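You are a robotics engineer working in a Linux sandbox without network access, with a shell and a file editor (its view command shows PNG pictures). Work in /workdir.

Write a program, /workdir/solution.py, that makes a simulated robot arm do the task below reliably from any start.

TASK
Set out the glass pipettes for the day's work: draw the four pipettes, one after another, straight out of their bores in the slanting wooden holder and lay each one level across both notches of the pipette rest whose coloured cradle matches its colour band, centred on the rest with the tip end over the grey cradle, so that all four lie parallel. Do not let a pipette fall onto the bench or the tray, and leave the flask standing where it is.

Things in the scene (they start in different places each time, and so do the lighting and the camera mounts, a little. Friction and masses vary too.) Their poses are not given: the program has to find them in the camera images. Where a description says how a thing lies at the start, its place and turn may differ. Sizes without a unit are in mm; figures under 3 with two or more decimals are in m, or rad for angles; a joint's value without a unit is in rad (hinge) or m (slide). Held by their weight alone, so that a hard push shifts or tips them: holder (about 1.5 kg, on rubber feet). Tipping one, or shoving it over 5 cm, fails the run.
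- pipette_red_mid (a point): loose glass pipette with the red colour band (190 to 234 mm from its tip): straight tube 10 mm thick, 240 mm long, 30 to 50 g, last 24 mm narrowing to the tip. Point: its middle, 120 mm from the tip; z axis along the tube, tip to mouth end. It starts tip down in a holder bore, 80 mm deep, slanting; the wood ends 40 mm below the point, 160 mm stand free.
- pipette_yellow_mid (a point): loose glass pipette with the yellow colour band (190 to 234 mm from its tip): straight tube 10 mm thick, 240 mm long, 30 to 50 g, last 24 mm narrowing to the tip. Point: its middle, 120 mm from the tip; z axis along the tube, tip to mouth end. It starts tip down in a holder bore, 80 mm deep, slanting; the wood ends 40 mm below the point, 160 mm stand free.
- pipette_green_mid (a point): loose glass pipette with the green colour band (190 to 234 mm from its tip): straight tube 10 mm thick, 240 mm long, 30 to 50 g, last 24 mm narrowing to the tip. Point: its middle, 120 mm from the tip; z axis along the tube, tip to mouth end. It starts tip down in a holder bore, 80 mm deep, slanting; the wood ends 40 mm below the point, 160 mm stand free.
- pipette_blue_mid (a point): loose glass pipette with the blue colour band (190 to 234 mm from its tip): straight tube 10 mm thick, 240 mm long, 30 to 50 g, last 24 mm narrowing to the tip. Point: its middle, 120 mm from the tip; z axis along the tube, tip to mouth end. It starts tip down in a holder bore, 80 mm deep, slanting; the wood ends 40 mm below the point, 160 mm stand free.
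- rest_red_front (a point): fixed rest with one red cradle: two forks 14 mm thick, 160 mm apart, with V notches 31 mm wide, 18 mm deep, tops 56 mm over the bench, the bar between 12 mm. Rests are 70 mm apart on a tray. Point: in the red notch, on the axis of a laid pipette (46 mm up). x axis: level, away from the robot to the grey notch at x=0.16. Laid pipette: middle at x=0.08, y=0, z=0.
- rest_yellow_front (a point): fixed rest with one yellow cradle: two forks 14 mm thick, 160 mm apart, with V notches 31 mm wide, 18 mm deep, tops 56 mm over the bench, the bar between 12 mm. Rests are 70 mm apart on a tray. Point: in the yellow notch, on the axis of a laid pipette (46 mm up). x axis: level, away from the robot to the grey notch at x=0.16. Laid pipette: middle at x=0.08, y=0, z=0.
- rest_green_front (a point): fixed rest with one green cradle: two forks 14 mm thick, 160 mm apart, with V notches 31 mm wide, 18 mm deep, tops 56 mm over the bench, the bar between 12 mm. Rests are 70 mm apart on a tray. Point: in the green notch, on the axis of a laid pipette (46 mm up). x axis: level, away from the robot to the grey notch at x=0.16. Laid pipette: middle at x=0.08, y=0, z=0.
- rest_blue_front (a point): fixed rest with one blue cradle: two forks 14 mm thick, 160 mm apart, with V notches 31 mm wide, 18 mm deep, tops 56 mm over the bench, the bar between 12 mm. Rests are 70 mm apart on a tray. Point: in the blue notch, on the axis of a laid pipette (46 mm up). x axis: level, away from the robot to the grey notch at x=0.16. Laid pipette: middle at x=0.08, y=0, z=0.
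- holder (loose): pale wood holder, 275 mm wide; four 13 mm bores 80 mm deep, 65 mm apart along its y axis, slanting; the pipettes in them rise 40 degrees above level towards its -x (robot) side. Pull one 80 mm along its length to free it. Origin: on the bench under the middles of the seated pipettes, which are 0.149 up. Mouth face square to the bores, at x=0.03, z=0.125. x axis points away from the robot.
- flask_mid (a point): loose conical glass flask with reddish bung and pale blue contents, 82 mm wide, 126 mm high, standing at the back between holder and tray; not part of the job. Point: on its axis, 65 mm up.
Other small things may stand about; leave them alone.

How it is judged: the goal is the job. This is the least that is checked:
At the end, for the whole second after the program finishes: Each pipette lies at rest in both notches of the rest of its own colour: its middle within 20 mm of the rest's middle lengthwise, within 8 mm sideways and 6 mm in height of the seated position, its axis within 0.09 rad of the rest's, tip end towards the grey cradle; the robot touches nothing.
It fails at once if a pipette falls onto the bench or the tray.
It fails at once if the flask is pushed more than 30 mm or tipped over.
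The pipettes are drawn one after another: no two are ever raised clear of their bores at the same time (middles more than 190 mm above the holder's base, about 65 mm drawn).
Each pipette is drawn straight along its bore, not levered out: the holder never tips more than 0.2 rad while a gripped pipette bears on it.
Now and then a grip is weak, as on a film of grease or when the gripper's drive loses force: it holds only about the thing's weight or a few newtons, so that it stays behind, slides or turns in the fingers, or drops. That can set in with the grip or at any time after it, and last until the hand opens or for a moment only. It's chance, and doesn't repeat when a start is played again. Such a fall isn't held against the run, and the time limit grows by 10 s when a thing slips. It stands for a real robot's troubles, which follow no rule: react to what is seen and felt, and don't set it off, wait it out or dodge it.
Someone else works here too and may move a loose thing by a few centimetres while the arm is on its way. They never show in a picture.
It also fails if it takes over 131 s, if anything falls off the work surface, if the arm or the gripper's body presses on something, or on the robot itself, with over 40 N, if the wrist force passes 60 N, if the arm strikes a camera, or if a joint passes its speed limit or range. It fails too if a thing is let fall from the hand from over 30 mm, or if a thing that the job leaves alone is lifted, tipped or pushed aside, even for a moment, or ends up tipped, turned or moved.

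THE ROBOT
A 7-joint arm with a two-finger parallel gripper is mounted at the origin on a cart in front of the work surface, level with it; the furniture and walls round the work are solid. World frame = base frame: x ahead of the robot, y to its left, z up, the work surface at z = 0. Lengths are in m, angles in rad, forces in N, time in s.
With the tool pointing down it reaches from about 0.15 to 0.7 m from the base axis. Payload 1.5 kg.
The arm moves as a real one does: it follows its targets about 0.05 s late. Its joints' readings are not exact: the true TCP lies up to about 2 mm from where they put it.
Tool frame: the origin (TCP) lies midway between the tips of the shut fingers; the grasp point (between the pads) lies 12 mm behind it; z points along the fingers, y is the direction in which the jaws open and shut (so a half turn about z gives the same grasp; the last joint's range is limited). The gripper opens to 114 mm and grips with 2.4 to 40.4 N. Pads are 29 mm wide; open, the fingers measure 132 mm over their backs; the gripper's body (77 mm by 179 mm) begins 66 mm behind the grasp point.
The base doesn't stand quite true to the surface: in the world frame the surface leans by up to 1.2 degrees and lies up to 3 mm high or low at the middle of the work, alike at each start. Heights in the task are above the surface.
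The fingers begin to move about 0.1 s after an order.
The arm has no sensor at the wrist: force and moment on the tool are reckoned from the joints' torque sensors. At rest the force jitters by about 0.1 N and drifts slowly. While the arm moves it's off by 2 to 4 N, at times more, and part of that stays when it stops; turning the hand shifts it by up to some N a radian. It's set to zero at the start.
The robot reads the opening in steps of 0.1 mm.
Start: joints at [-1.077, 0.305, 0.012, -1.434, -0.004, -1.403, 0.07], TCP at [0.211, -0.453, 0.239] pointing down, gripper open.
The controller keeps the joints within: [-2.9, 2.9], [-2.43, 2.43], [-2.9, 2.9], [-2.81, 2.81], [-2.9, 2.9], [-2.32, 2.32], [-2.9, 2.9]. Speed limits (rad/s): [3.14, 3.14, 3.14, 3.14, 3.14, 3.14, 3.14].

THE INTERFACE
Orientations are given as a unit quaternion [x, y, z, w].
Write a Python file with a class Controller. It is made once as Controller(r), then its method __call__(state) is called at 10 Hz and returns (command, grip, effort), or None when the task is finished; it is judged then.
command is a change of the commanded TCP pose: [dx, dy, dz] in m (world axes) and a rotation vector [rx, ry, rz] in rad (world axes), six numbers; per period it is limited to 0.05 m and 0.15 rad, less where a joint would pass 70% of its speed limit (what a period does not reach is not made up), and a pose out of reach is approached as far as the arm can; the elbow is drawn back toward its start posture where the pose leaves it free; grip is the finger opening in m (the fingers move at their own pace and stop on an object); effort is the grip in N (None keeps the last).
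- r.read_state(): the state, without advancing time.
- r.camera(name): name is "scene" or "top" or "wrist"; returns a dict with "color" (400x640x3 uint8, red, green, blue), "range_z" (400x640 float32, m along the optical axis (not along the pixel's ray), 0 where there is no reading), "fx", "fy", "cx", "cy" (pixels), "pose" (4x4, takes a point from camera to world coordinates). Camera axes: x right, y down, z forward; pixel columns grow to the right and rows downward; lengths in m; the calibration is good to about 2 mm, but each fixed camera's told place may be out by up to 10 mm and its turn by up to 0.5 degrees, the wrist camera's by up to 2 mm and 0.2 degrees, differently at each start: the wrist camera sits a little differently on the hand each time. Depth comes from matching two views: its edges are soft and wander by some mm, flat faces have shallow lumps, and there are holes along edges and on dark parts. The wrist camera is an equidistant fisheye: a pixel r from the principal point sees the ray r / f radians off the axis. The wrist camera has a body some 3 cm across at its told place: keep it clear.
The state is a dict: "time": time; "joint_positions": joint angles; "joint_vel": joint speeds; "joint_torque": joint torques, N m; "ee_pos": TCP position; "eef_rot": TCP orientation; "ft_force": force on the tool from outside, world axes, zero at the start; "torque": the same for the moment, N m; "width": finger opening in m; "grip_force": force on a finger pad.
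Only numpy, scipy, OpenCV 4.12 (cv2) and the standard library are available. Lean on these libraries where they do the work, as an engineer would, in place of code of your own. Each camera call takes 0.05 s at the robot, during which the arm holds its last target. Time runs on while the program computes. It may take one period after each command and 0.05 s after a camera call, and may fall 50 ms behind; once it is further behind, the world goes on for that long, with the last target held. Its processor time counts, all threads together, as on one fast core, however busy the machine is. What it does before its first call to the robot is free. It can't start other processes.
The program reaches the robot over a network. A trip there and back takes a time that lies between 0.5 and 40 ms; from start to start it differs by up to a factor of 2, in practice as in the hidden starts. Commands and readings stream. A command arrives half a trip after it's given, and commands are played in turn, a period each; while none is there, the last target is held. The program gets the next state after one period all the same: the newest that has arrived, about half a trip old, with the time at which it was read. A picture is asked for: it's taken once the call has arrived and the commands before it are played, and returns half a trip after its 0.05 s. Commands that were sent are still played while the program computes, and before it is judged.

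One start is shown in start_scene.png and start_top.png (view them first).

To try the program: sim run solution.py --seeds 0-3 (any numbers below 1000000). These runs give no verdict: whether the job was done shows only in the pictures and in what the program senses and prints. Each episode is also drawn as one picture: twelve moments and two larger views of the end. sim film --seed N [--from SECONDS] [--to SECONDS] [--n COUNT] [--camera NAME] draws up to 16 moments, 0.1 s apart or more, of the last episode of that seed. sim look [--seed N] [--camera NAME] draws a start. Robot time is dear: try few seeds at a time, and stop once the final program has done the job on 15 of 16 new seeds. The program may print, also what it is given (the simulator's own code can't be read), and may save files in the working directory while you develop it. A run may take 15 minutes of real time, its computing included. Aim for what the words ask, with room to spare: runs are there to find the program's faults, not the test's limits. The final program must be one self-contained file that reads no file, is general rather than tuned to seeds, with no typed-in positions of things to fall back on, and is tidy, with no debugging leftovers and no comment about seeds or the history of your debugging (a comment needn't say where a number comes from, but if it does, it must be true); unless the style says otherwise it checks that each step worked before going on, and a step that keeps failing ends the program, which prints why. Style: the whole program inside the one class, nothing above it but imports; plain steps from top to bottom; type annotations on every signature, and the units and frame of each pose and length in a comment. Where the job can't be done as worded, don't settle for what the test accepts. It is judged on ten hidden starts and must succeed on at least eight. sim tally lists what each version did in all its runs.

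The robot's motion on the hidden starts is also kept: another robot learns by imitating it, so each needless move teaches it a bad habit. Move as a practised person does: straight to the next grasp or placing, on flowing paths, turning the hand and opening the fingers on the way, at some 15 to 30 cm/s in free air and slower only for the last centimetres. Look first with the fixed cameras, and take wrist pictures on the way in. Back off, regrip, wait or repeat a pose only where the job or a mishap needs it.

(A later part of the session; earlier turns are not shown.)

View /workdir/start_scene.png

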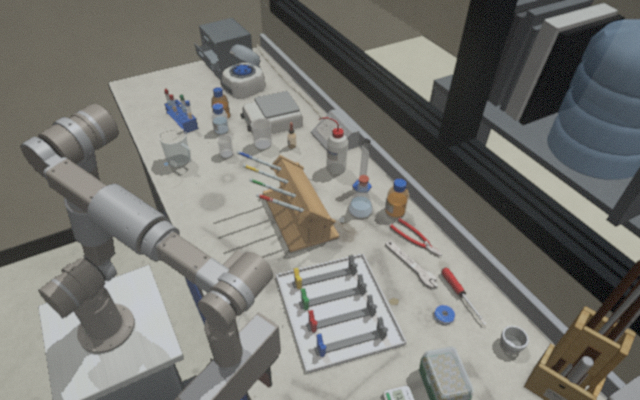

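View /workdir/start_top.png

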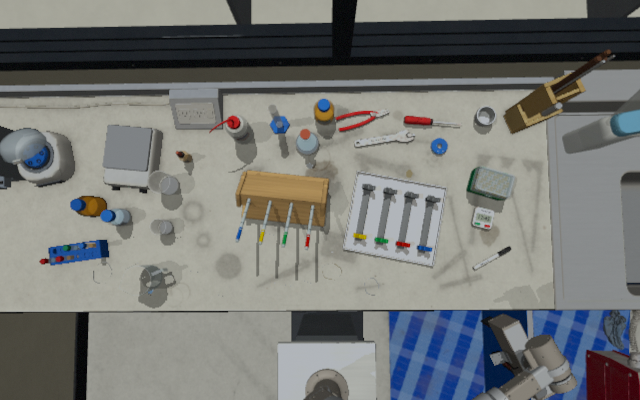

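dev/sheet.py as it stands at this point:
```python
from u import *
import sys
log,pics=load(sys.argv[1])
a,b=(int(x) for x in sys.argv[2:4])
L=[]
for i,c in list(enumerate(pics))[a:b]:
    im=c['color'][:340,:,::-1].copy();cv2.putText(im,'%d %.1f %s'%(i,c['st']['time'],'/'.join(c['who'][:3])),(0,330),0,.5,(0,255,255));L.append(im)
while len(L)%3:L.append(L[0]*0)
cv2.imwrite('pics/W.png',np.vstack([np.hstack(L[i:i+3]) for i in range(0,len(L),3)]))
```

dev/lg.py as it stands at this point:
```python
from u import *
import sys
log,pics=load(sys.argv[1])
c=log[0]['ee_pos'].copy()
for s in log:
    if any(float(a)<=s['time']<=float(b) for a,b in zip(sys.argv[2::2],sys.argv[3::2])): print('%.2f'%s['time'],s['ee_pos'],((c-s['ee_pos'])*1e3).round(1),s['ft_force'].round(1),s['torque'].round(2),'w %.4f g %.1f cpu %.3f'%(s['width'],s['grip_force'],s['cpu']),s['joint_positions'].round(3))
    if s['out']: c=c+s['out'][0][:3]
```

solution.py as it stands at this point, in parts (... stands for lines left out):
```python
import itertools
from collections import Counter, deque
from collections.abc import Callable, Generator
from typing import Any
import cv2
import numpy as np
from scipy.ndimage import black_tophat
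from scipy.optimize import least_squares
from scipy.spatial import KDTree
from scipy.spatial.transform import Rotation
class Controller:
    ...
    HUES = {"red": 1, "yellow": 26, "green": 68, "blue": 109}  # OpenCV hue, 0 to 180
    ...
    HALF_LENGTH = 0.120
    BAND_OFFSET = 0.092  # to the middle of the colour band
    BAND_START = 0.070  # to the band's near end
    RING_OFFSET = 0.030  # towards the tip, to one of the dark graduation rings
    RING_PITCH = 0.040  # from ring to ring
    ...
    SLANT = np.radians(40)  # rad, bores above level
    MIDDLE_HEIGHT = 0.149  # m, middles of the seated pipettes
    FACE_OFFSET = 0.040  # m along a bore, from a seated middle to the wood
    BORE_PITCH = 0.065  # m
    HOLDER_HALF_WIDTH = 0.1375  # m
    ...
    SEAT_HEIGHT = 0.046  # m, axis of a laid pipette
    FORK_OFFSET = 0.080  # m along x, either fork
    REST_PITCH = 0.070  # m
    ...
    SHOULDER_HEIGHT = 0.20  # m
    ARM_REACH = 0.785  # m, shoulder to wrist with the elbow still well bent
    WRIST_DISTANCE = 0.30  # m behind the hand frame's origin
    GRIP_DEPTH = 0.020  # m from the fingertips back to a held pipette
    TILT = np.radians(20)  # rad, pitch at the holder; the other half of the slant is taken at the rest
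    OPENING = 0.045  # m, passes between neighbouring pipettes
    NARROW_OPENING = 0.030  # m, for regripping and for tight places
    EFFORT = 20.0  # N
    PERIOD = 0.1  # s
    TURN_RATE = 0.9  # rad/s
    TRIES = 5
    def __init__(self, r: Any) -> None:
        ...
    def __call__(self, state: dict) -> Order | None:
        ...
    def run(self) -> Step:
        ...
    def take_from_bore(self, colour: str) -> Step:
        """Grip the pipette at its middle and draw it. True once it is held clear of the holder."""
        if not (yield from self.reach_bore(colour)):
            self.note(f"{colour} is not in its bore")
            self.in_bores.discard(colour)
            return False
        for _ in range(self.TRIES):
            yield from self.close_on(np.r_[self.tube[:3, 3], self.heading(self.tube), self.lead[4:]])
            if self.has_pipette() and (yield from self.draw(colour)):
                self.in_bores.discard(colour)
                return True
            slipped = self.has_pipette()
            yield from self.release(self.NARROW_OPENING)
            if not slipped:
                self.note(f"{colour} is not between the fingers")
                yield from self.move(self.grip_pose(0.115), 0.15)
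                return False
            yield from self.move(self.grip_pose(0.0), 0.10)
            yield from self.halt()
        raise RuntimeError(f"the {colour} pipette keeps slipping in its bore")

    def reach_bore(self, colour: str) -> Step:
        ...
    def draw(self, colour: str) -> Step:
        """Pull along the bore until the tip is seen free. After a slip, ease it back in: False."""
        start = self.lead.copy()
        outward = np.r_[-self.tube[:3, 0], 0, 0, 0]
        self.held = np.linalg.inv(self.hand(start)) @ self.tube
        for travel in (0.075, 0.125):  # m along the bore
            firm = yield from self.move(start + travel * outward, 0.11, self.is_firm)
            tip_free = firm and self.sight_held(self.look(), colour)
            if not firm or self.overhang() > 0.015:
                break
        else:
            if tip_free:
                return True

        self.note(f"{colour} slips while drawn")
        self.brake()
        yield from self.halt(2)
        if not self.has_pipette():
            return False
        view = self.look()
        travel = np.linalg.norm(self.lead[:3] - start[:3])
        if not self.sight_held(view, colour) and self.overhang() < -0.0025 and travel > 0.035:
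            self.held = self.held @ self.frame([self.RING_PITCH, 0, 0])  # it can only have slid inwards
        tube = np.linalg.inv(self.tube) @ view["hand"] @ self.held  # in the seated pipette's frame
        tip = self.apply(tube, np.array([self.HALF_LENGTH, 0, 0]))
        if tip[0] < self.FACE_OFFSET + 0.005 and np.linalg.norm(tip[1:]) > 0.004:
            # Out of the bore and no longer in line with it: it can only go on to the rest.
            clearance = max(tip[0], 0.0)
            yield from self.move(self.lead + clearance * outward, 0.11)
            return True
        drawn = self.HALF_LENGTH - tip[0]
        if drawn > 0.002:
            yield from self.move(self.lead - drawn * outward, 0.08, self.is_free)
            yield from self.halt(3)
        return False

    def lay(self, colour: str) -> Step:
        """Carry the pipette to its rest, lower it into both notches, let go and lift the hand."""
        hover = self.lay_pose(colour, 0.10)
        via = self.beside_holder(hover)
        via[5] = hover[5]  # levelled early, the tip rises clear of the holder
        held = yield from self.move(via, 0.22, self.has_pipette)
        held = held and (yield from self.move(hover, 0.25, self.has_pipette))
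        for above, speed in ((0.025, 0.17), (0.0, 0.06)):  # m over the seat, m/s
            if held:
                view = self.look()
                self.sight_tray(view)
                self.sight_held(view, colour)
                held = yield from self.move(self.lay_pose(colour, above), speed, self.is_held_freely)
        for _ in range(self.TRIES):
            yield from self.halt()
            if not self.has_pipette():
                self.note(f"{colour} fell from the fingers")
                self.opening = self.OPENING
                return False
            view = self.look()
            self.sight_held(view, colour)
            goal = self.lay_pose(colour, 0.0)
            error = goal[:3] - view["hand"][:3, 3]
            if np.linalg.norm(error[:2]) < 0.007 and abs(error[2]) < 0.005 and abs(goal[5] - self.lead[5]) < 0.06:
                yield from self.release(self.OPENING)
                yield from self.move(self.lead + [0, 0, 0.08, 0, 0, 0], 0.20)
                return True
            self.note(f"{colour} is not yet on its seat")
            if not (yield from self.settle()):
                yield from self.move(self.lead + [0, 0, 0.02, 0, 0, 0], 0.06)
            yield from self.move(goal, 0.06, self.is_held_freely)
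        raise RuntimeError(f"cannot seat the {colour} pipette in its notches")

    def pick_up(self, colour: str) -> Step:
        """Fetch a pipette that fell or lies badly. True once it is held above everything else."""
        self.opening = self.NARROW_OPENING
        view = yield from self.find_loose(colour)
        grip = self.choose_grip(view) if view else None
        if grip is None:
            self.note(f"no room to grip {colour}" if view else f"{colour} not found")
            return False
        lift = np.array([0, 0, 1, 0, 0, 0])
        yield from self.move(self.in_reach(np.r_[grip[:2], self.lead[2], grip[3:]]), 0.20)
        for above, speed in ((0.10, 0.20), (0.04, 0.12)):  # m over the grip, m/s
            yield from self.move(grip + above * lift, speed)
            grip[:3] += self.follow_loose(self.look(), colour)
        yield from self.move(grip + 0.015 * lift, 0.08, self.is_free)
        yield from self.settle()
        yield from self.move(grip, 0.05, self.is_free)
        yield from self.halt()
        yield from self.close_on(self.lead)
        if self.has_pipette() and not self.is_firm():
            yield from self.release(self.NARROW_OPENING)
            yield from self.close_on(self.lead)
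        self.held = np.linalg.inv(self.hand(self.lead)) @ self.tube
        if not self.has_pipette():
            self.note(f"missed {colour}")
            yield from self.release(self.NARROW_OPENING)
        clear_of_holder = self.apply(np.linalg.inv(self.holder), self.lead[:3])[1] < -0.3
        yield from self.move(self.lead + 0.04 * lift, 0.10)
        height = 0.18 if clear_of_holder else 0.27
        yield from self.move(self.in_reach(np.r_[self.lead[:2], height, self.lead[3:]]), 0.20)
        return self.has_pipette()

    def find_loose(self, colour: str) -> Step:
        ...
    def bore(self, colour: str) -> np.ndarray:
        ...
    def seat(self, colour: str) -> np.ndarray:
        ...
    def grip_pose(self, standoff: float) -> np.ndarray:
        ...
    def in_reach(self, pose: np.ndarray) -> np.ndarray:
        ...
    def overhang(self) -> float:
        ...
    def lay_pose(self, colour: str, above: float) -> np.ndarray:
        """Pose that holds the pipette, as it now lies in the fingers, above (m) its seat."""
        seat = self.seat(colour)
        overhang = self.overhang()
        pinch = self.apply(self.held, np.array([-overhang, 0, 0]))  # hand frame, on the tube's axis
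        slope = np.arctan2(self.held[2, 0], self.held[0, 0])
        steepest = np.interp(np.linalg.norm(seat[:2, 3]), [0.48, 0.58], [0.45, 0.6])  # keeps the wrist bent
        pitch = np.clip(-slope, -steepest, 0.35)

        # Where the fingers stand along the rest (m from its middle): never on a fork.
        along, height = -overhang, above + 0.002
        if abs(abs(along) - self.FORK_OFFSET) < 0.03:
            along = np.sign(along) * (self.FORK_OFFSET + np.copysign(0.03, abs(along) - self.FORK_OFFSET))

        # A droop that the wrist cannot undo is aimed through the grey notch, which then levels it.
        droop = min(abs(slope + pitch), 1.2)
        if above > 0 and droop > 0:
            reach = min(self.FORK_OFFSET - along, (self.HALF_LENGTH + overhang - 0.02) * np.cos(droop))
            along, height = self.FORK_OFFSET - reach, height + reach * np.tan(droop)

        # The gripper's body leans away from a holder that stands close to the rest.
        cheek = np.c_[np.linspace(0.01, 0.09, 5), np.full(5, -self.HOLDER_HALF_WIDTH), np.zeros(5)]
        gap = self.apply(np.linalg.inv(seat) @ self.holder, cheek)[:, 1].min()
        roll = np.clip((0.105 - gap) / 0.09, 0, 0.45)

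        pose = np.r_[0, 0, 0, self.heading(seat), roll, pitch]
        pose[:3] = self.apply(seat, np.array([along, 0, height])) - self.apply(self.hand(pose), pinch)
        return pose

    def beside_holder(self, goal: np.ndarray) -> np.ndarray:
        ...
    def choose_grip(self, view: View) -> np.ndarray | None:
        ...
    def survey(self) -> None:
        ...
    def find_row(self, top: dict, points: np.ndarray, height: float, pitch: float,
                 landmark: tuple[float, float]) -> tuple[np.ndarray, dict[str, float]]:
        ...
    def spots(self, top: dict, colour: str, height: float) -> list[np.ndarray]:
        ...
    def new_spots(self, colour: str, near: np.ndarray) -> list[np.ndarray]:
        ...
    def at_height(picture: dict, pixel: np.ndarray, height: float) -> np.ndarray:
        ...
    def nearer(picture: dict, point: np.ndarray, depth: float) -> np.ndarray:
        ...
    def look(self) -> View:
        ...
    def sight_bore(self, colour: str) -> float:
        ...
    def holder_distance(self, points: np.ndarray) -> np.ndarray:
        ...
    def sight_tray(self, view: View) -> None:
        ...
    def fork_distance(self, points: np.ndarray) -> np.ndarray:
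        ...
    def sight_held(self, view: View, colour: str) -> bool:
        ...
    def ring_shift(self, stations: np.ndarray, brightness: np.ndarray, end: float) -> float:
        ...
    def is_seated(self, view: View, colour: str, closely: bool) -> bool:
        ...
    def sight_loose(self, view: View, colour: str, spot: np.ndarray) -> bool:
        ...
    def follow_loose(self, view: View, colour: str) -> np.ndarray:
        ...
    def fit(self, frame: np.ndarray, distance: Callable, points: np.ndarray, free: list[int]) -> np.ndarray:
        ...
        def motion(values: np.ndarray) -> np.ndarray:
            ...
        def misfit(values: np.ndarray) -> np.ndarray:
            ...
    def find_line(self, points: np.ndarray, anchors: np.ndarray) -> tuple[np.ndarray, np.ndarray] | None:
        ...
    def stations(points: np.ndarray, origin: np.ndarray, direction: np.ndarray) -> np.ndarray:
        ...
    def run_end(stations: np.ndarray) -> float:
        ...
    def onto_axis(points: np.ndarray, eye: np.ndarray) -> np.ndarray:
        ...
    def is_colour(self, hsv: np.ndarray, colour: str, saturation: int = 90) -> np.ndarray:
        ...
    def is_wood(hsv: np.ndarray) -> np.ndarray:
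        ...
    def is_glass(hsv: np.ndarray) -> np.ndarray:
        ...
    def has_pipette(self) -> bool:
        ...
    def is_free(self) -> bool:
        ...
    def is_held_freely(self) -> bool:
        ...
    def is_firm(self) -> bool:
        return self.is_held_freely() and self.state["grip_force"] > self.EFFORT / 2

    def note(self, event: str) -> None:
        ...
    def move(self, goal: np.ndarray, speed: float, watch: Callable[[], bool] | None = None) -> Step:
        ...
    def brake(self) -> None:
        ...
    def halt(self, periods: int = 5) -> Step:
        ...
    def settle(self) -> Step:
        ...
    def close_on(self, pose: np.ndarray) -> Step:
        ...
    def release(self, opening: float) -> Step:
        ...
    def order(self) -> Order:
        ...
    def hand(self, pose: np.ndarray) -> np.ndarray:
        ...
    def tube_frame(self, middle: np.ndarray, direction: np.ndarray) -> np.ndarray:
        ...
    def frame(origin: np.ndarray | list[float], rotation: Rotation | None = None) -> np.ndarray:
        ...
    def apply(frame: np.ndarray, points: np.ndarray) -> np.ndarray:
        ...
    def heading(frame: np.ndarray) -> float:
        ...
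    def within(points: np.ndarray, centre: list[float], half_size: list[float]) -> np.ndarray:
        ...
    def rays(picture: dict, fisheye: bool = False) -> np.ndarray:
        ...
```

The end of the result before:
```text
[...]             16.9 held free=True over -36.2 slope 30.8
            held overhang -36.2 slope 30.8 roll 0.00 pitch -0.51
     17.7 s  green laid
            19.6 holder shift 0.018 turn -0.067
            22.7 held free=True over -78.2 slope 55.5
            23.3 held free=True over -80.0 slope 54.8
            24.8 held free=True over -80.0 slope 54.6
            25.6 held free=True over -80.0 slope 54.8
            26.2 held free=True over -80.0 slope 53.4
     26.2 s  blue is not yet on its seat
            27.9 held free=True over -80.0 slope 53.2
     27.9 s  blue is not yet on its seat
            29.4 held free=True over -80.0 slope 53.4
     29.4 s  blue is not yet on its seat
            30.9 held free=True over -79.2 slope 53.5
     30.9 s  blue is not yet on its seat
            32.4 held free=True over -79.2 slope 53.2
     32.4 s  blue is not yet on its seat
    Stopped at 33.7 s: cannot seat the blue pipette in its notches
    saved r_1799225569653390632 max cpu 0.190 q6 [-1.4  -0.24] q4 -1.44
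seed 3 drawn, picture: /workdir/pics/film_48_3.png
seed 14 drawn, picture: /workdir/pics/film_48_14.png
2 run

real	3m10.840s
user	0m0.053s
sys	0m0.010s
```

```bash
cd /workdir; python3 dev/sheet.py 390632 3 24;  python3 dev/lg.py 390632 4.2 5.6 20.5 23.5 | cut -c1-120
```

View /workdir/pics/W.png

```text
4.29 [0.4914 0.1857 0.1357] [-1.6  1.1 -7.5] [2.9 1.7 5.5] [ 0.    0.06 -0.16] w 0.0450 g 0.0 cpu 0.000 [ 0.177  0.224  
4.39 [0.4939 0.1877 0.1337] [-4.1 -0.8 -7.5] [3.1 1.4 4.2] [ 0.   -0.3   0.03] w 0.0450 g 0.0 cpu 0.000 [ 0.189  0.229  
4.49 [0.4935 0.1896 0.1327] [-3.7 -2.7 -6.5] [2.9 1.2 9. ] [ 0.07  0.02 -0.05] w 0.0450 g 0.0 cpu 0.000 [ 0.2    0.231  
4.59 [0.4928 0.1908 0.1324] [-3.  -4.  -6.2] [3.6 2.6 8.3] [ 0.03 -0.17 -0.09] w 0.0450 g 0.0 cpu 0.074 [ 0.212  0.232  
4.78 [0.4927 0.1908 0.1323] [-3.8 -4.8 -7.5] [3.7 1.9 8.5] [ 0.04 -0.14 -0.06] w 0.0450 g 0.0 cpu 0.000 [ 0.225  0.233  
4.88 [0.4931 0.1906 0.1323] [-5.1 -5.3 -8.9] [3.4 1.9 8.1] [-0.04 -0.19 -0.09] w 0.0412 g 0.0 cpu 0.000 [ 0.233  0.233  
4.97 [0.4935 0.1902 0.1321] [ -6.3  -5.7 -10.1] [ 3.2  2.4 11.2] [ 0.07 -0.15 -0.05] w 0.0309 g 0.0 cpu 0.000 [ 0.242  0
5.08 [0.4932 0.1897 0.1314] [ -6.9  -6.  -10.7] [ 3.8  3.1 12. ] [ 0.1  -0.1  -0.13] w 0.0198 g 0.0 cpu 0.000 [ 0.25   0
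5.17 [0.493  0.1876 0.1302] [ -7.5  -4.7 -10.9] [ 3.6  2.5 12.6] [ 0.15 -0.14 -0.  ] w 0.0095 g 20.1 cpu 0.000 [ 0.258  
5.28 [0.4929 0.1877 0.1301] [ -7.5  -4.7 -10.8] [ 4.8  1.  13.3] [-0.46 -0.37 -0.39] w 0.0095 g 20.1 cpu 0.000 [ 0.266  
5.38 [0.4928 0.1876 0.13  ] [ -7.4  -4.7 -10.8] [ 4.1  0.7 13.5] [-0.11 -0.48 -0.08] w 0.0095 g 20.1 cpu 0.000 [ 0.272  
5.47 [0.4928 0.1876 0.1301] [ -7.3  -4.6 -10.8] [ 4.2  1.  14.3] [ 0.03 -0.45 -0.06] w 0.0095 g 20.1 cpu 0.096 [ 0.28   
20.52 [0.4435 0.2309 0.1741] [ -1.9   3.3 -12.8] [-1.1  0.1 -1.7] [-0.21  0.06  0.01] w 0.0450 g 0.0 cpu 0.000 [ 0.489  
20.62 [0.4417 0.2305 0.1617] [ -1.1   3.3 -11.7] [-0.2  0.1 -0.2] [-0.08  0.18 -0.02] w 0.0450 g 0.0 cpu 0.000 [ 0.5    
20.72 [0.4402 0.2323 0.1506] [  0.3   1.6 -10.6] [ 1.1  0.3 -0.5] [-0.07  0.2  -0.09] w 0.0450 g 0.0 cpu 0.001 [ 0.51   
20.82 [0.4396 0.2338 0.1411] [ 0.7  0.2 -9.1] [0.2 0.4 2. ] [-0.02  0.16  0.01] w 0.0450 g 0.0 cpu 0.000 [ 0.52   0.188 
20.92 [0.444  0.236  0.1364] [ -3.7  -1.9 -10.5] [3.6 1.5 5.9] [ 0.17 -0.21  0.02] w 0.0450 g 0.0 cpu 0.000 [ 0.526  0.1
21.02 [0.4455 0.2339 0.1317] [-5.2  0.3 -9.7] [3.9 0.7 2.7] [ 0.06 -0.07 -0.07] w 0.0450 g 0.0 cpu 0.000 [ 0.53   0.204 
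21.12 [0.4406 0.2299 0.1247] [-0.4  4.2 -4.7] [-1.  -0.2  0.3] [-0.2   0.29 -0.07] w 0.0450 g 0.0 cpu 0.000 [ 0.535  0.2
21.22 [0.4405 0.2295 0.1221] [-0.3  4.6 -2.1] [1.8 0.7 0.1] [-0.2  -0.01 -0.13] w 0.0450 g 0.0 cpu 0.000 [ 0.541  0.215 
21.32 [0.4403 0.229  0.1218] [-0.   5.2 -1.8] [2.8 0.3 0.8] [-0.29  0.02 -0.22] w 0.0450 g 0.0 cpu 0.090 [ 0.546  0.215 
21.50 [0.4401 0.2287 0.1217] [ 0.6  7.4 -0.8] [ 3.1 -3.9  2.5] [-0.48 -0.04 -0.04] w 0.0450 g 0.0 cpu 0.000 [ 0.551  0.2
21.60 [0.4399 0.2294 0.1217] [1.3 8.7 0. ] [ 3.8 -3.9  1. ] [-0.75 -0.1  -0.17] w 0.0412 g 0.0 cpu 0.000 [ 0.557  0.218 
21.70 [0.4393 0.2312 0.1219] [2.3 8.9 0.7] [ 3.1 -5.   1.4] [-0.64  0.07 -0.09] w 0.0309 g 0.0 cpu 0.000 [ 0.563  0.221 
21.80 [0.4351 0.2424 0.1219] [ 7.  -0.4  1.6] [-0.9 -1.7 -2.1] [0.48 0.62 1.08] w 0.0201 g 14.1 cpu 0.000 [ 0.576  0.224
21.90 [0.434  0.2476 0.1225] [ 8.6 -3.6  1.9] [ 0.5  3.3 -3.4] [0.65 1.11 0.57] w 0.0163 g 20.9 cpu 0.000 [ 0.586  0.226
22.00 [0.434  0.2478 0.1227] [ 8.5 -3.8  1.7] [-2.7  3.5 -3.7] [0.84 1.5  0.9 ] w 0.0165 g 21.2 cpu 0.000 [ 0.591  0.229
22.10 [0.435  0.2476 0.1233] [ 6.  -4.2  2.5] [-3.7  4.7 -6.8] [0.94 1.35 1.1 ] w 0.0167 g 21.3 cpu 0.000 [ 0.594  0.229
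22.20 [0.4356 0.2443 0.1237] [ 2.3 -2.1  4.8] [ 1.   5.8 -9.1] [0.55 1.16 0.38] w 0.0168 g 21.9 cpu 0.001 [ 0.596  0.228
22.30 [0.4337 0.2394 0.1274] [-0.3  0.9  5.3] [-2.3  2.4 -8.9] [0.13 1.73 0.26] w 0.0168 g 22.6 cpu 0.000 [ 0.6    0.218
22.40 [0.4302 0.2367 0.1334] [-2.9  1.1  4.8] [-2.3  2.7 -9.5] [-0.13  1.66  0.05] w 0.0169 g 22.6 cpu 0.000 [ 0.605  0.
22.50 [0.4246 0.2342 0.1406] [-4.9  0.6  4.4] [-2.6  2.3 -7.8] [-0.01  1.67  0.14] w 0.0169 g 22.5 cpu 0.000 [ 0.613  0.
22.60 [0.417  0.2319 0.1484] [-4.8 -0.2  3.5] [-0.5  2.8 -8.2] [ 0.03  1.76 -0.  ] w 0.0169 g 22.5 cpu 0.000 [ 0.622  0.
22.70 [0.4094 0.2296 0.1559] [-4.9 -1.   2.9] [-1.5  3.8 -7.6] [0.13 1.71 0.1 ] w 0.0169 g 22.4 cpu 0.087 [ 0.631  0.124
22.88 [0.4027 0.2268 0.1636] [-5.6 -1.4  2. ] [-0.9  3.7 -8.4] [0.16 1.2  0.28] w 0.0169 g 22.0 cpu 0.002 [ 0.641  0.098
22.98 [0.3954 0.2249 0.1704] [-5.7 -2.4  2. ] [-1.3  4.9 -6.1] [0.43 1.32 0.33] w 0.0169 g 21.9 cpu 0.000 [ 0.65   0.075
23.08 [0.389  0.2218 0.178 ] [-6.6 -2.4  1. ] [-0.8  2.8 -2.5] [-0.19  0.31 -0.18] w 0.0169 g 20.5 cpu 0.000 [ 0.659  0.
23.18 [0.3856 0.2125 0.1862] [-10.5   4.1  -0.8] [ 0.1  1.  -0.7] [-0.07  0.18 -0.07] w 0.0170 g 20.6 cpu 0.000 [ 0.661 
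23.28 [0.3767 0.2105 0.1916] [-8.6  3.2  0.3] [ 1.2  0.2 -1.4] [-0.11  0.15 -0.08] w 0.0170 g 20.6 cpu 0.064 [ 0.67   0.
23.47 [0.3674 0.2112 0.1962] [-2.  -3.1  0.5] [ 1.7  1.5 -1.9] [ 0.02  0.1  -0.04] w 0.0170 g 20.6 cpu 0.000 [ 0.68  -0.
```

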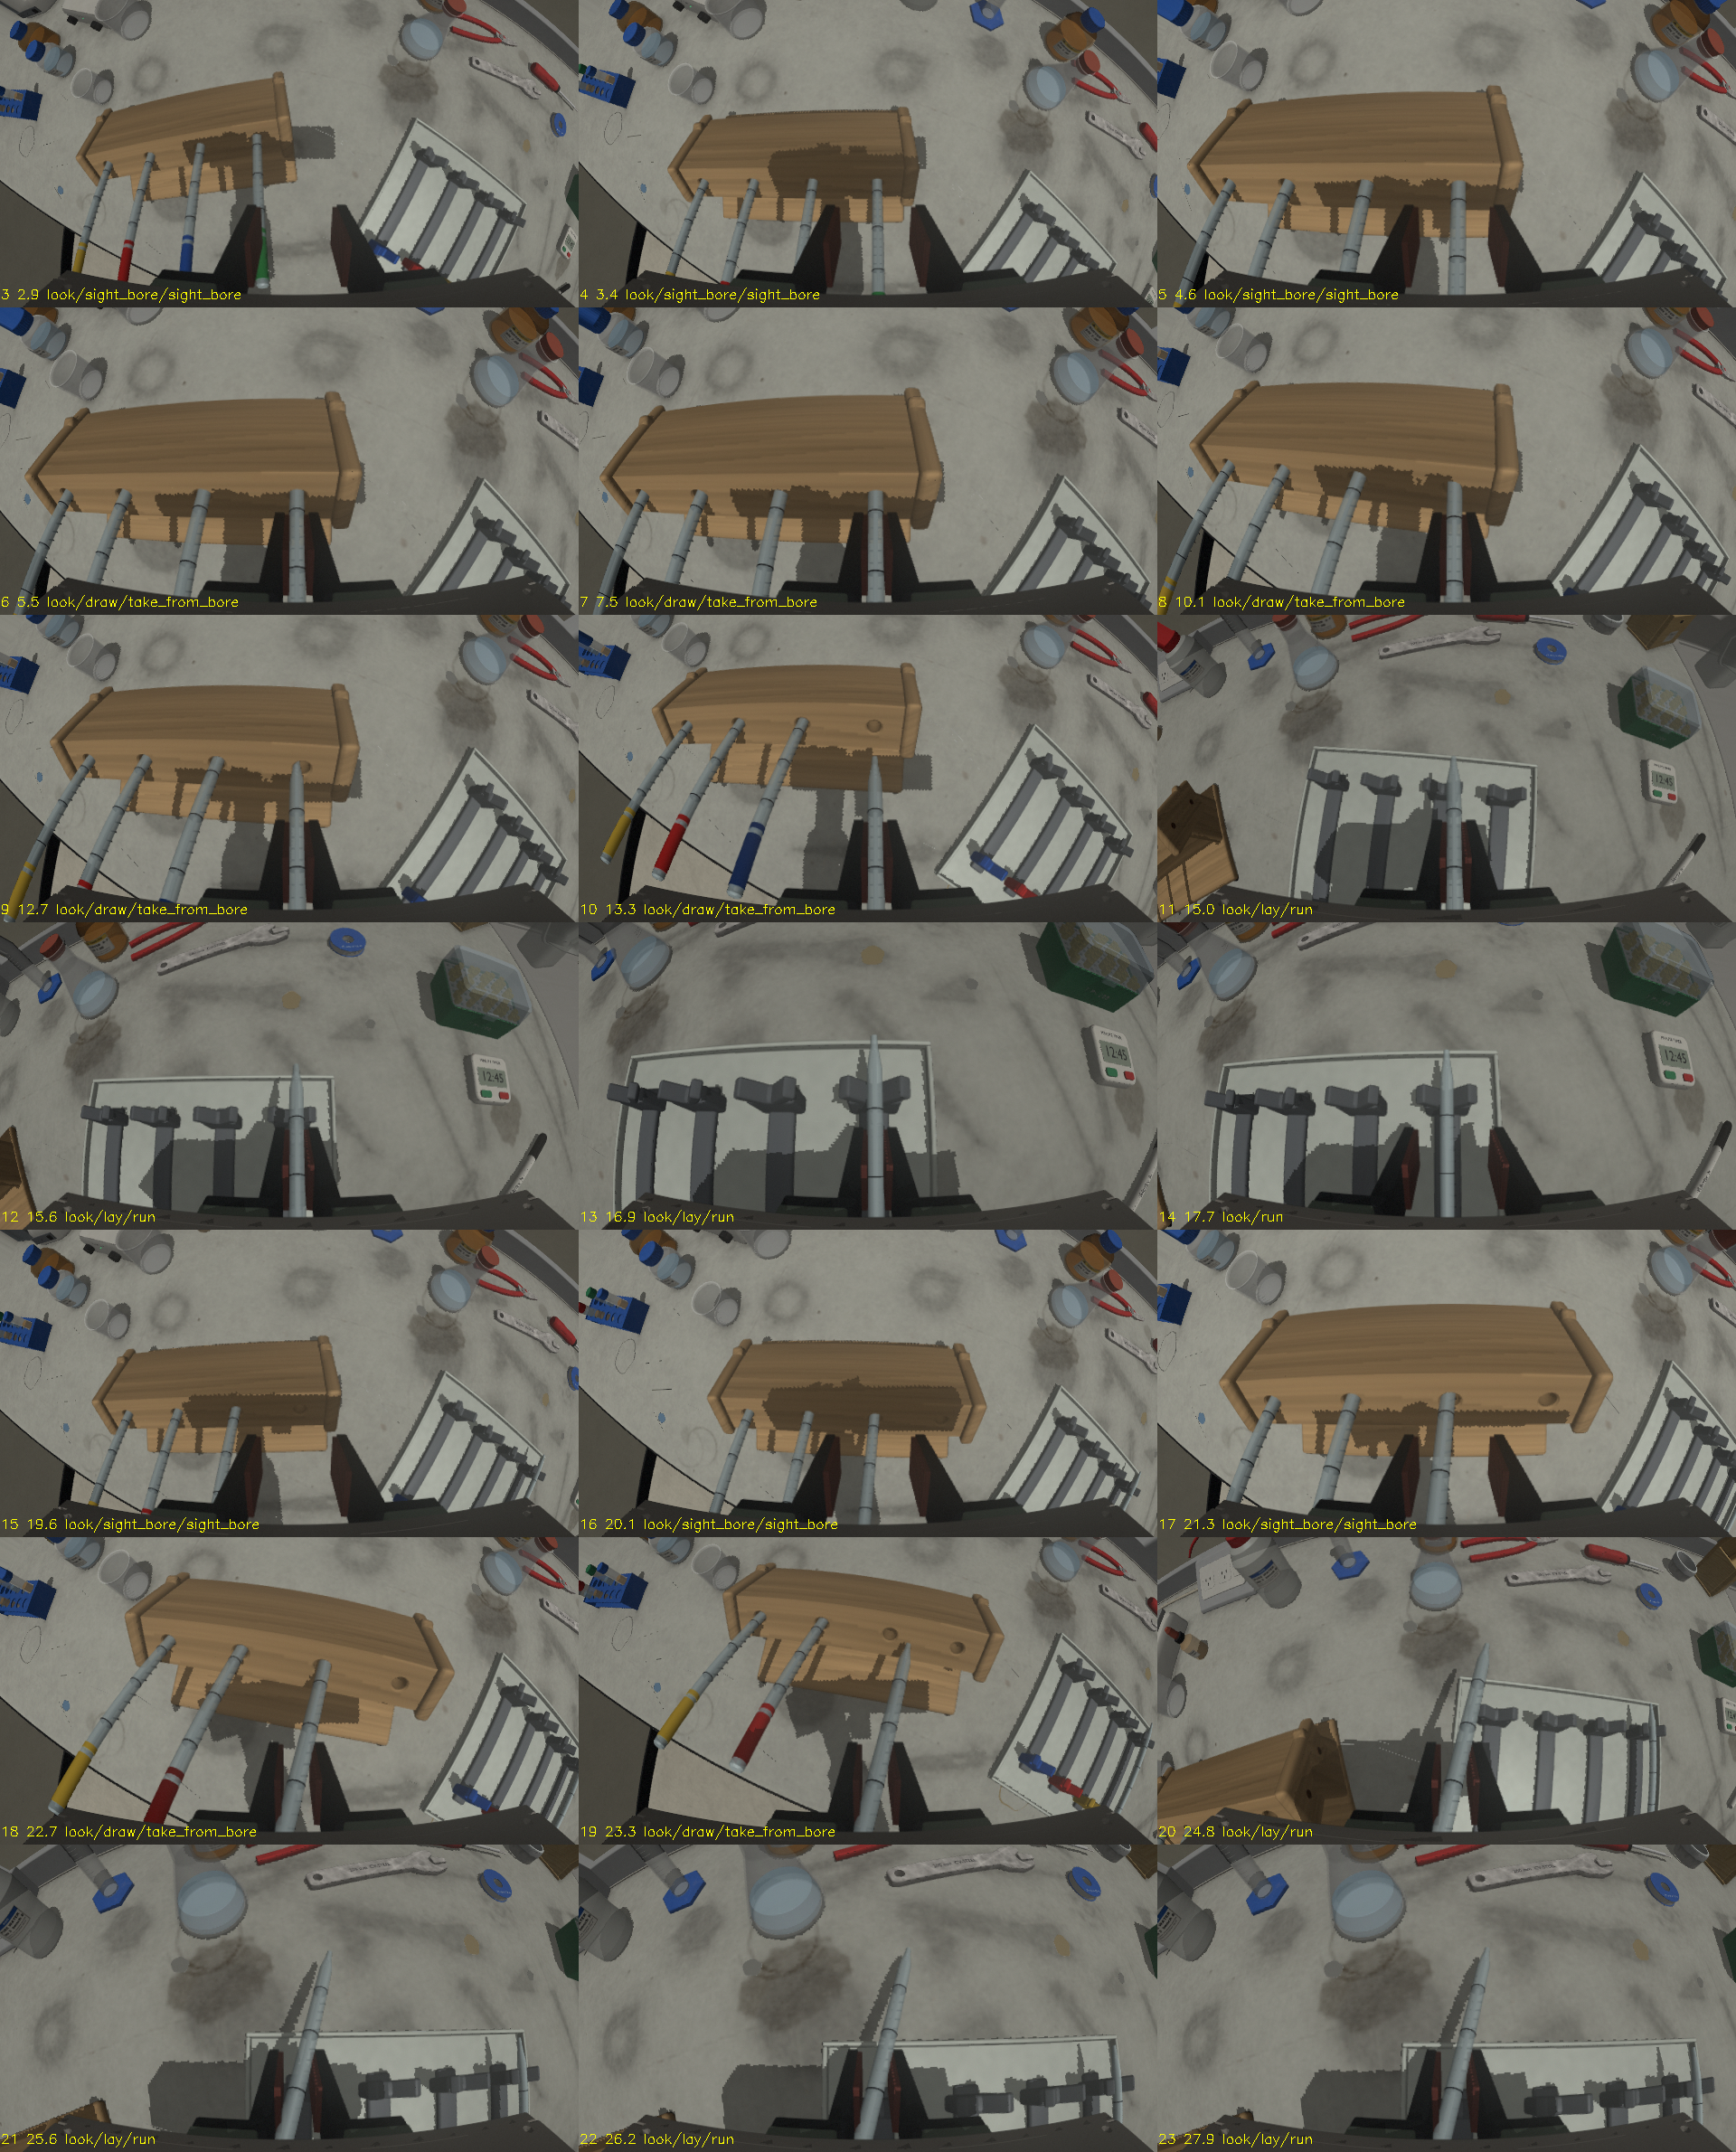

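```bash
cd /workdir; python3 - <<'E'
s=open('solution.py').read()
def rep(a,b):
    global s
    assert s.count(a)==1,a
    s=s.replace(a,b)
rep("drawn = self.HALF_LENGTH - tip[0]\n","drawn = min(self.HALF_LENGTH - tip[0], travel)\n")
rep('''            slipped = self.has_pipette()
            yield from self.release(self.NARROW_OPENING)
            if not slipped:
                self.note(f"{colour} is not between the fingers")
                yield from self.move(self.grip_pose(0.115), 0.15)
                return False
            yield from self.move(self.grip_pose(0.0), 0.10)
            yield from self.halt()
''','''            between_fingers = self.has_pipette()
            yield from self.release(self.NARROW_OPENING)
            if not (between_fingers and (yield from self.move(self.grip_pose(0.0), 0.10, self.is_free))):
                self.note(f"{colour} must be approached afresh")
                yield from self.move(self.lead + [0, 0, 0.08, 0, 0, 0], 0.15)
                return False
            yield from self.halt(3)
''')
rep('''        return self.is_held_freely() and self.state["grip_force"] > self.EFFORT / 2
''','''        """The pads lie flat on the tube and press as ordered."""
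        return self.is_held_freely() and self.state["width"] < 0.013 and self.state["grip_force"] > self.EFFORT / 2
''')
rep("(0.105 - gap) / 0.09","(0.11 - gap) / 0.08")
rep('''                yield from self.move(self.lead + [0, 0, 0.08, 0, 0, 0], 0.20)
''','''                upward = Rotation.from_euler("ZX", self.lead[3:5]).apply([0, 0, 0.08])  # between the pads
                yield from self.move(self.lead + np.r_[upward, 0, 0, 0], 0.20)
''')
rep('''        lift = np.array([0, 0, 1, 0, 0, 0])
        yield from self.move(self.in_reach(np.r_[grip[:2], self.lead[2], grip[3:]]), 0.20)
''','''        lift = np.r_[-self.hand(grip)[:3, 2], 0, 0, 0]  # back along the fingers
        yield from self.move(self.in_reach(grip + lift * (self.lead[2] - grip[2]) / lift[2]), 0.20)
''')
rep("follow_loose(self.look(), colour)","follow_loose(self.look(), colour)")
open('solution.py','w').write(s)
E
sed -n 1,260p solution.py
```

```text
import itertools
from collections import Counter, deque
from collections.abc import Callable, Generator
from typing import Any

import cv2
import numpy as np
from scipy.ndimage import black_tophat
from scipy.optimize import least_squares
from scipy.spatial import KDTree
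from scipy.spatial.transform import Rotation


class Controller:
    """Draws four pipettes from their holder and lays each on the rest of its colour.

    Lengths are in m, angles in rad, forces in N, speeds in m/s. Everything is in the world frame
    unless a comment names another. A "frame" is a 4x4 matrix from one of these to the world:
      hand    the tool frame, its origin moved GRIP_DEPTH back from the fingertips
      holder  origin on the bench under the pipettes' middles, x away from the robot, z up
      tray    origin on the bench amid the four rests, x towards the grey cradles, z up
      tube    origin at a pipette's middle, x towards its tip, y level
    A "pose" is the hand's [x, y, z, yaw, roll, pitch] in the world. With zero angles the fingers
    point down and close along y; positive pitch swings the fingertips towards the robot.
    """

    Order = tuple[np.ndarray, float, float]  # TCP step (m, rad; world), opening (m), effort (N)
    Step = Generator[Order, None, Any]  # a stretch of the job, one order per period
    View = dict[str, np.ndarray]  # a wrist picture, see look()

    HUES = {"red": 1, "yellow": 26, "green": 68, "blue": 109}  # OpenCV hue, 0 to 180

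    # Pipette, m along it from its middle
    HALF_LENGTH = 0.120
    BAND_OFFSET = 0.092  # to the middle of the colour band
    BAND_START = 0.070  # to the band's near end
    RING_OFFSET = 0.030  # towards the tip, to one of the dark graduation rings
    RING_PITCH = 0.040  # from ring to ring

    # Holder frame
    SLANT = np.radians(40)  # rad, bores above level
    MIDDLE_HEIGHT = 0.149  # m, middles of the seated pipettes
    FACE_OFFSET = 0.040  # m along a bore, from a seated middle to the wood
    BORE_PITCH = 0.065  # m
    HOLDER_HALF_WIDTH = 0.1375  # m

    # Tray frame
    SEAT_HEIGHT = 0.046  # m, axis of a laid pipette
    FORK_OFFSET = 0.080  # m along x, either fork
    REST_PITCH = 0.070  # m

    # Arm and hand
    SHOULDER_HEIGHT = 0.20  # m
    ARM_REACH = 0.785  # m, shoulder to wrist with the elbow still well bent
    WRIST_DISTANCE = 0.30  # m behind the hand frame's origin
    GRIP_DEPTH = 0.020  # m from the fingertips back to a held pipette
    TILT = np.radians(20)  # rad, pitch at the holder; the other half of the slant is taken at the rest
    OPENING = 0.045  # m, passes between neighbouring pipettes
    NARROW_OPENING = 0.030  # m, for regripping and for tight places
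    EFFORT = 20.0  # N
    PERIOD = 0.1  # s
    TURN_RATE = 0.9  # rad/s
    TRIES = 5

    def __init__(self, r: Any) -> None:
        self.robot = r
        self.holder = np.eye(4)  # frames in the world, found by survey() and kept up by the wrist camera
        self.tray = np.eye(4)
        self.tube = np.eye(4)  # the pipette to be gripped next, in the world
        self.held = np.eye(4)  # the gripped pipette, in the hand frame
        self.opening = self.OPENING  # m, as ordered
        self.bias = np.zeros(3)  # m, world: what must be added to a target for the TCP to read it
        self.random = np.random.default_rng(0)
        self.job = self.run()

    def __call__(self, state: dict) -> Order | None:
        self.state = state
        try:
            return next(self.job, None)
        except RuntimeError as reason:
            print(f"Stopped at {state['time']:.1f} s: {reason}")
            return None

    # ---------------------------------------------------------------- the job

    def run(self) -> Step:
        """Set the pipettes out, starting nearest the tray so that none is carried past another."""
        self.survey()
        self.in_bores = set(self.bores)
        waiting, laid, tries = deque(self.bores), [], Counter()
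        while waiting:
            colour = waiting.popleft()
            tries[colour] += 1
            if tries[colour] > self.TRIES:
                raise RuntimeError(f"the {colour} pipette is not on its rest after {self.TRIES} tries")
            if colour in self.in_bores:
                held = yield from self.take_from_bore(colour)
            else:
                held = yield from self.pick_up(colour)
            if held and (yield from self.lay(colour)):
                view = self.look()
                laid.append(colour)
                astray = [c for c in laid if not self.is_seated(view, c, closely=c == colour)]
                laid = [c for c in laid if c not in astray]
                waiting.extendleft(astray)
                self.note(f"{', '.join(astray)} not seated" if astray else f"{colour} laid")
            elif held or colour in self.in_bores:
                waiting.appendleft(colour)
            else:
                waiting.append(colour)  # out of reach for now: the others may be in the way
        yield from self.halt()

    def take_from_bore(self, colour: str) -> Step:
        """Grip the pipette at its middle and draw it. True once it is held clear of the holder."""
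        if not (yield from self.reach_bore(colour)):
            self.note(f"{colour} is not in its bore")
            self.in_bores.discard(colour)
            return False
        for _ in range(self.TRIES):
            yield from self.close_on(np.r_[self.tube[:3, 3], self.heading(self.tube), self.lead[4:]])
            if self.has_pipette() and (yield from self.draw(colour)):
                self.in_bores.discard(colour)
                return True
            between_fingers = self.has_pipette()
            yield from self.release(self.NARROW_OPENING)
            if not (between_fingers and (yield from self.move(self.grip_pose(0.0), 0.10, self.is_free))):
                self.note(f"{colour} must be approached afresh")
                yield from self.move(self.lead + [0, 0, 0.08, 0, 0, 0], 0.15)
                return False
            yield from self.halt(3)
        raise RuntimeError(f"the {colour} pipette keeps slipping in its bore")

    def reach_bore(self, colour: str) -> Step:
        """Bring the open fingers round the pipette, looking on the way in. False if it is gone."""
        self.opening = self.OPENING
        self.tube = self.bore(colour)
        hover = self.grip_pose(0.115)
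        yield from self.move(self.beside_holder(hover), 0.28)
        yield from self.move(hover, 0.25)
        self.sight_bore(colour)
        missing = 0
        for _ in range(self.TRIES):
            yield from self.move(self.grip_pose(0.05), 0.16)
            shift = self.sight_bore(colour)
            if shift < 0.015:
                free = yield from self.move(self.grip_pose(0.0), 0.10, self.is_free)
                if free and (yield from self.settle()) and self.sight_bore(colour) < 0.012:
                    return True
            missing += np.isinf(shift)
            self.note(f"{colour} is not where it was seen")
            yield from self.move(self.grip_pose(0.09), 0.16)
            if missing == 2:
                return False
            self.sight_bore(colour)
        raise RuntimeError(f"cannot get the fingers round the {colour} pipette")

    def draw(self, colour: str) -> Step:
        """Pull along the bore until the tip is seen free. After a slip, ease it back in: False."""
        start = self.lead.copy()
        outward = np.r_[-self.tube[:3, 0], 0, 0, 0]
        self.held = np.linalg.inv(self.hand(start)) @ self.tube
        for travel in (0.075, 0.125):  # m along the bore
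            firm = yield from self.move(start + travel * outward, 0.11, self.is_firm)
            tip_free = firm and self.sight_held(self.look(), colour)
            if not firm or self.overhang() > 0.015:
                break
        else:
            if tip_free:
                return True

        self.note(f"{colour} slips while drawn")
        self.brake()
        yield from self.halt(2)
        if not self.has_pipette():
            return False
        view = self.look()
        travel = np.linalg.norm(self.lead[:3] - start[:3])
        if not self.sight_held(view, colour) and self.overhang() < -0.0025 and travel > 0.035:
            self.held = self.held @ self.frame([self.RING_PITCH, 0, 0])  # it can only have slid inwards
        tube = np.linalg.inv(self.tube) @ view["hand"] @ self.held  # in the seated pipette's frame
        tip = self.apply(tube, np.array([self.HALF_LENGTH, 0, 0]))
        if tip[0] < self.FACE_OFFSET + 0.005 and np.linalg.norm(tip[1:]) > 0.004:
            # Out of the bore and no longer in line with it: it can only go on to the rest.
            clearance = max(tip[0], 0.0)
            yield from self.move(self.lead + clearance * outward, 0.11)
            return True
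        drawn = min(self.HALF_LENGTH - tip[0], travel)
        if drawn > 0.002:
            yield from self.move(self.lead - drawn * outward, 0.08, self.is_free)
            yield from self.halt(3)
        return False

    def lay(self, colour: str) -> Step:
        """Carry the pipette to its rest, lower it into both notches, let go and lift the hand."""
        hover = self.lay_pose(colour, 0.10)
        via = self.beside_holder(hover)
        via[5] = hover[5]  # levelled early, the tip rises clear of the holder
        held = yield from self.move(via, 0.22, self.has_pipette)
        held = held and (yield from self.move(hover, 0.25, self.has_pipette))
        for above, speed in ((0.025, 0.17), (0.0, 0.06)):  # m over the seat, m/s
            if held:
                view = self.look()
                self.sight_tray(view)
                self.sight_held(view, colour)
                held = yield from self.move(self.lay_pose(colour, above), speed, self.is_held_freely)
        for _ in range(self.TRIES):
            yield from self.halt()
            if not self.has_pipette():
                self.note(f"{colour} fell from the fingers")
                self.opening = self.OPENING
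                return False
            view = self.look()
            self.sight_held(view, colour)
            goal = self.lay_pose(colour, 0.0)
            error = goal[:3] - view["hand"][:3, 3]
            if np.linalg.norm(error[:2]) < 0.007 and abs(error[2]) < 0.005 and abs(goal[5] - self.lead[5]) < 0.06:
                yield from self.release(self.OPENING)
                upward = Rotation.from_euler("ZX", self.lead[3:5]).apply([0, 0, 0.08])  # between the pads
                yield from self.move(self.lead + np.r_[upward, 0, 0, 0], 0.20)
                return True
            self.note(f"{colour} is not yet on its seat")
            if not (yield from self.settle()):
                yield from self.move(self.lead + [0, 0, 0.02, 0, 0, 0], 0.06)
            yield from self.move(goal, 0.06, self.is_held_freely)
        raise RuntimeError(f"cannot seat the {colour} pipette in its notches")

    def pick_up(self, colour: str) -> Step:
        """Fetch a pipette that fell or lies badly. True once it is held above everything else."""
        self.opening = self.NARROW_OPENING
        view = yield from self.find_loose(colour)
        grip = self.choose_grip(view) if view else None
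        if grip is None:
            self.note(f"no room to grip {colour}" if view else f"{colour} not found")
            return False
        lift = np.r_[-self.hand(grip)[:3, 2], 0, 0, 0]  # back along the fingers
        yield from self.move(self.in_reach(grip + lift * (self.lead[2] - grip[2]) / lift[2]), 0.20)
        for above, speed in ((0.10, 0.20), (0.04, 0.12)):  # m over the grip, m/s
            yield from self.move(grip + above * lift, speed)
            grip[:3] += self.follow_loose(self.look(), colour)
        yield from self.move(grip + 0.015 * lift, 0.08, self.is_free)
        yield from self.settle()
        yield from self.move(grip, 0.05, self.is_free)
        yield from self.halt()
        yield from self.close_on(self.lead)
        if self.has_pipette() and not self.is_firm():
            yield from self.release(self.NARROW_OPENING)
            yield from self.close_on(self.lead)
        self.held = np.linalg.inv(self.hand(self.lead)) @ self.tube
        if not self.has_pipette():
            self.note(f"missed {colour}")
            yield from self.release(self.NARROW_OPENING)
        clear_of_holder = self.apply(np.linalg.inv(self.holder), self.lead[:3])[1] < -0.3
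        yield from self.move(self.lead + 0.04 * lift, 0.10)
        height = 0.18 if clear_of_holder else 0.27
        yield from self.move(self.in_reach(np.r_[self.lead[:2], height, self.lead[3:]]), 0.20)
        return self.has_pipette()

    def find_loose(self, colour: str) -> Step:
        """Find the band with the fixed cameras, then the whole tube from above. Gives that view."""
        height = 0.27  # m, fingertips above the pipettes in the holder
```

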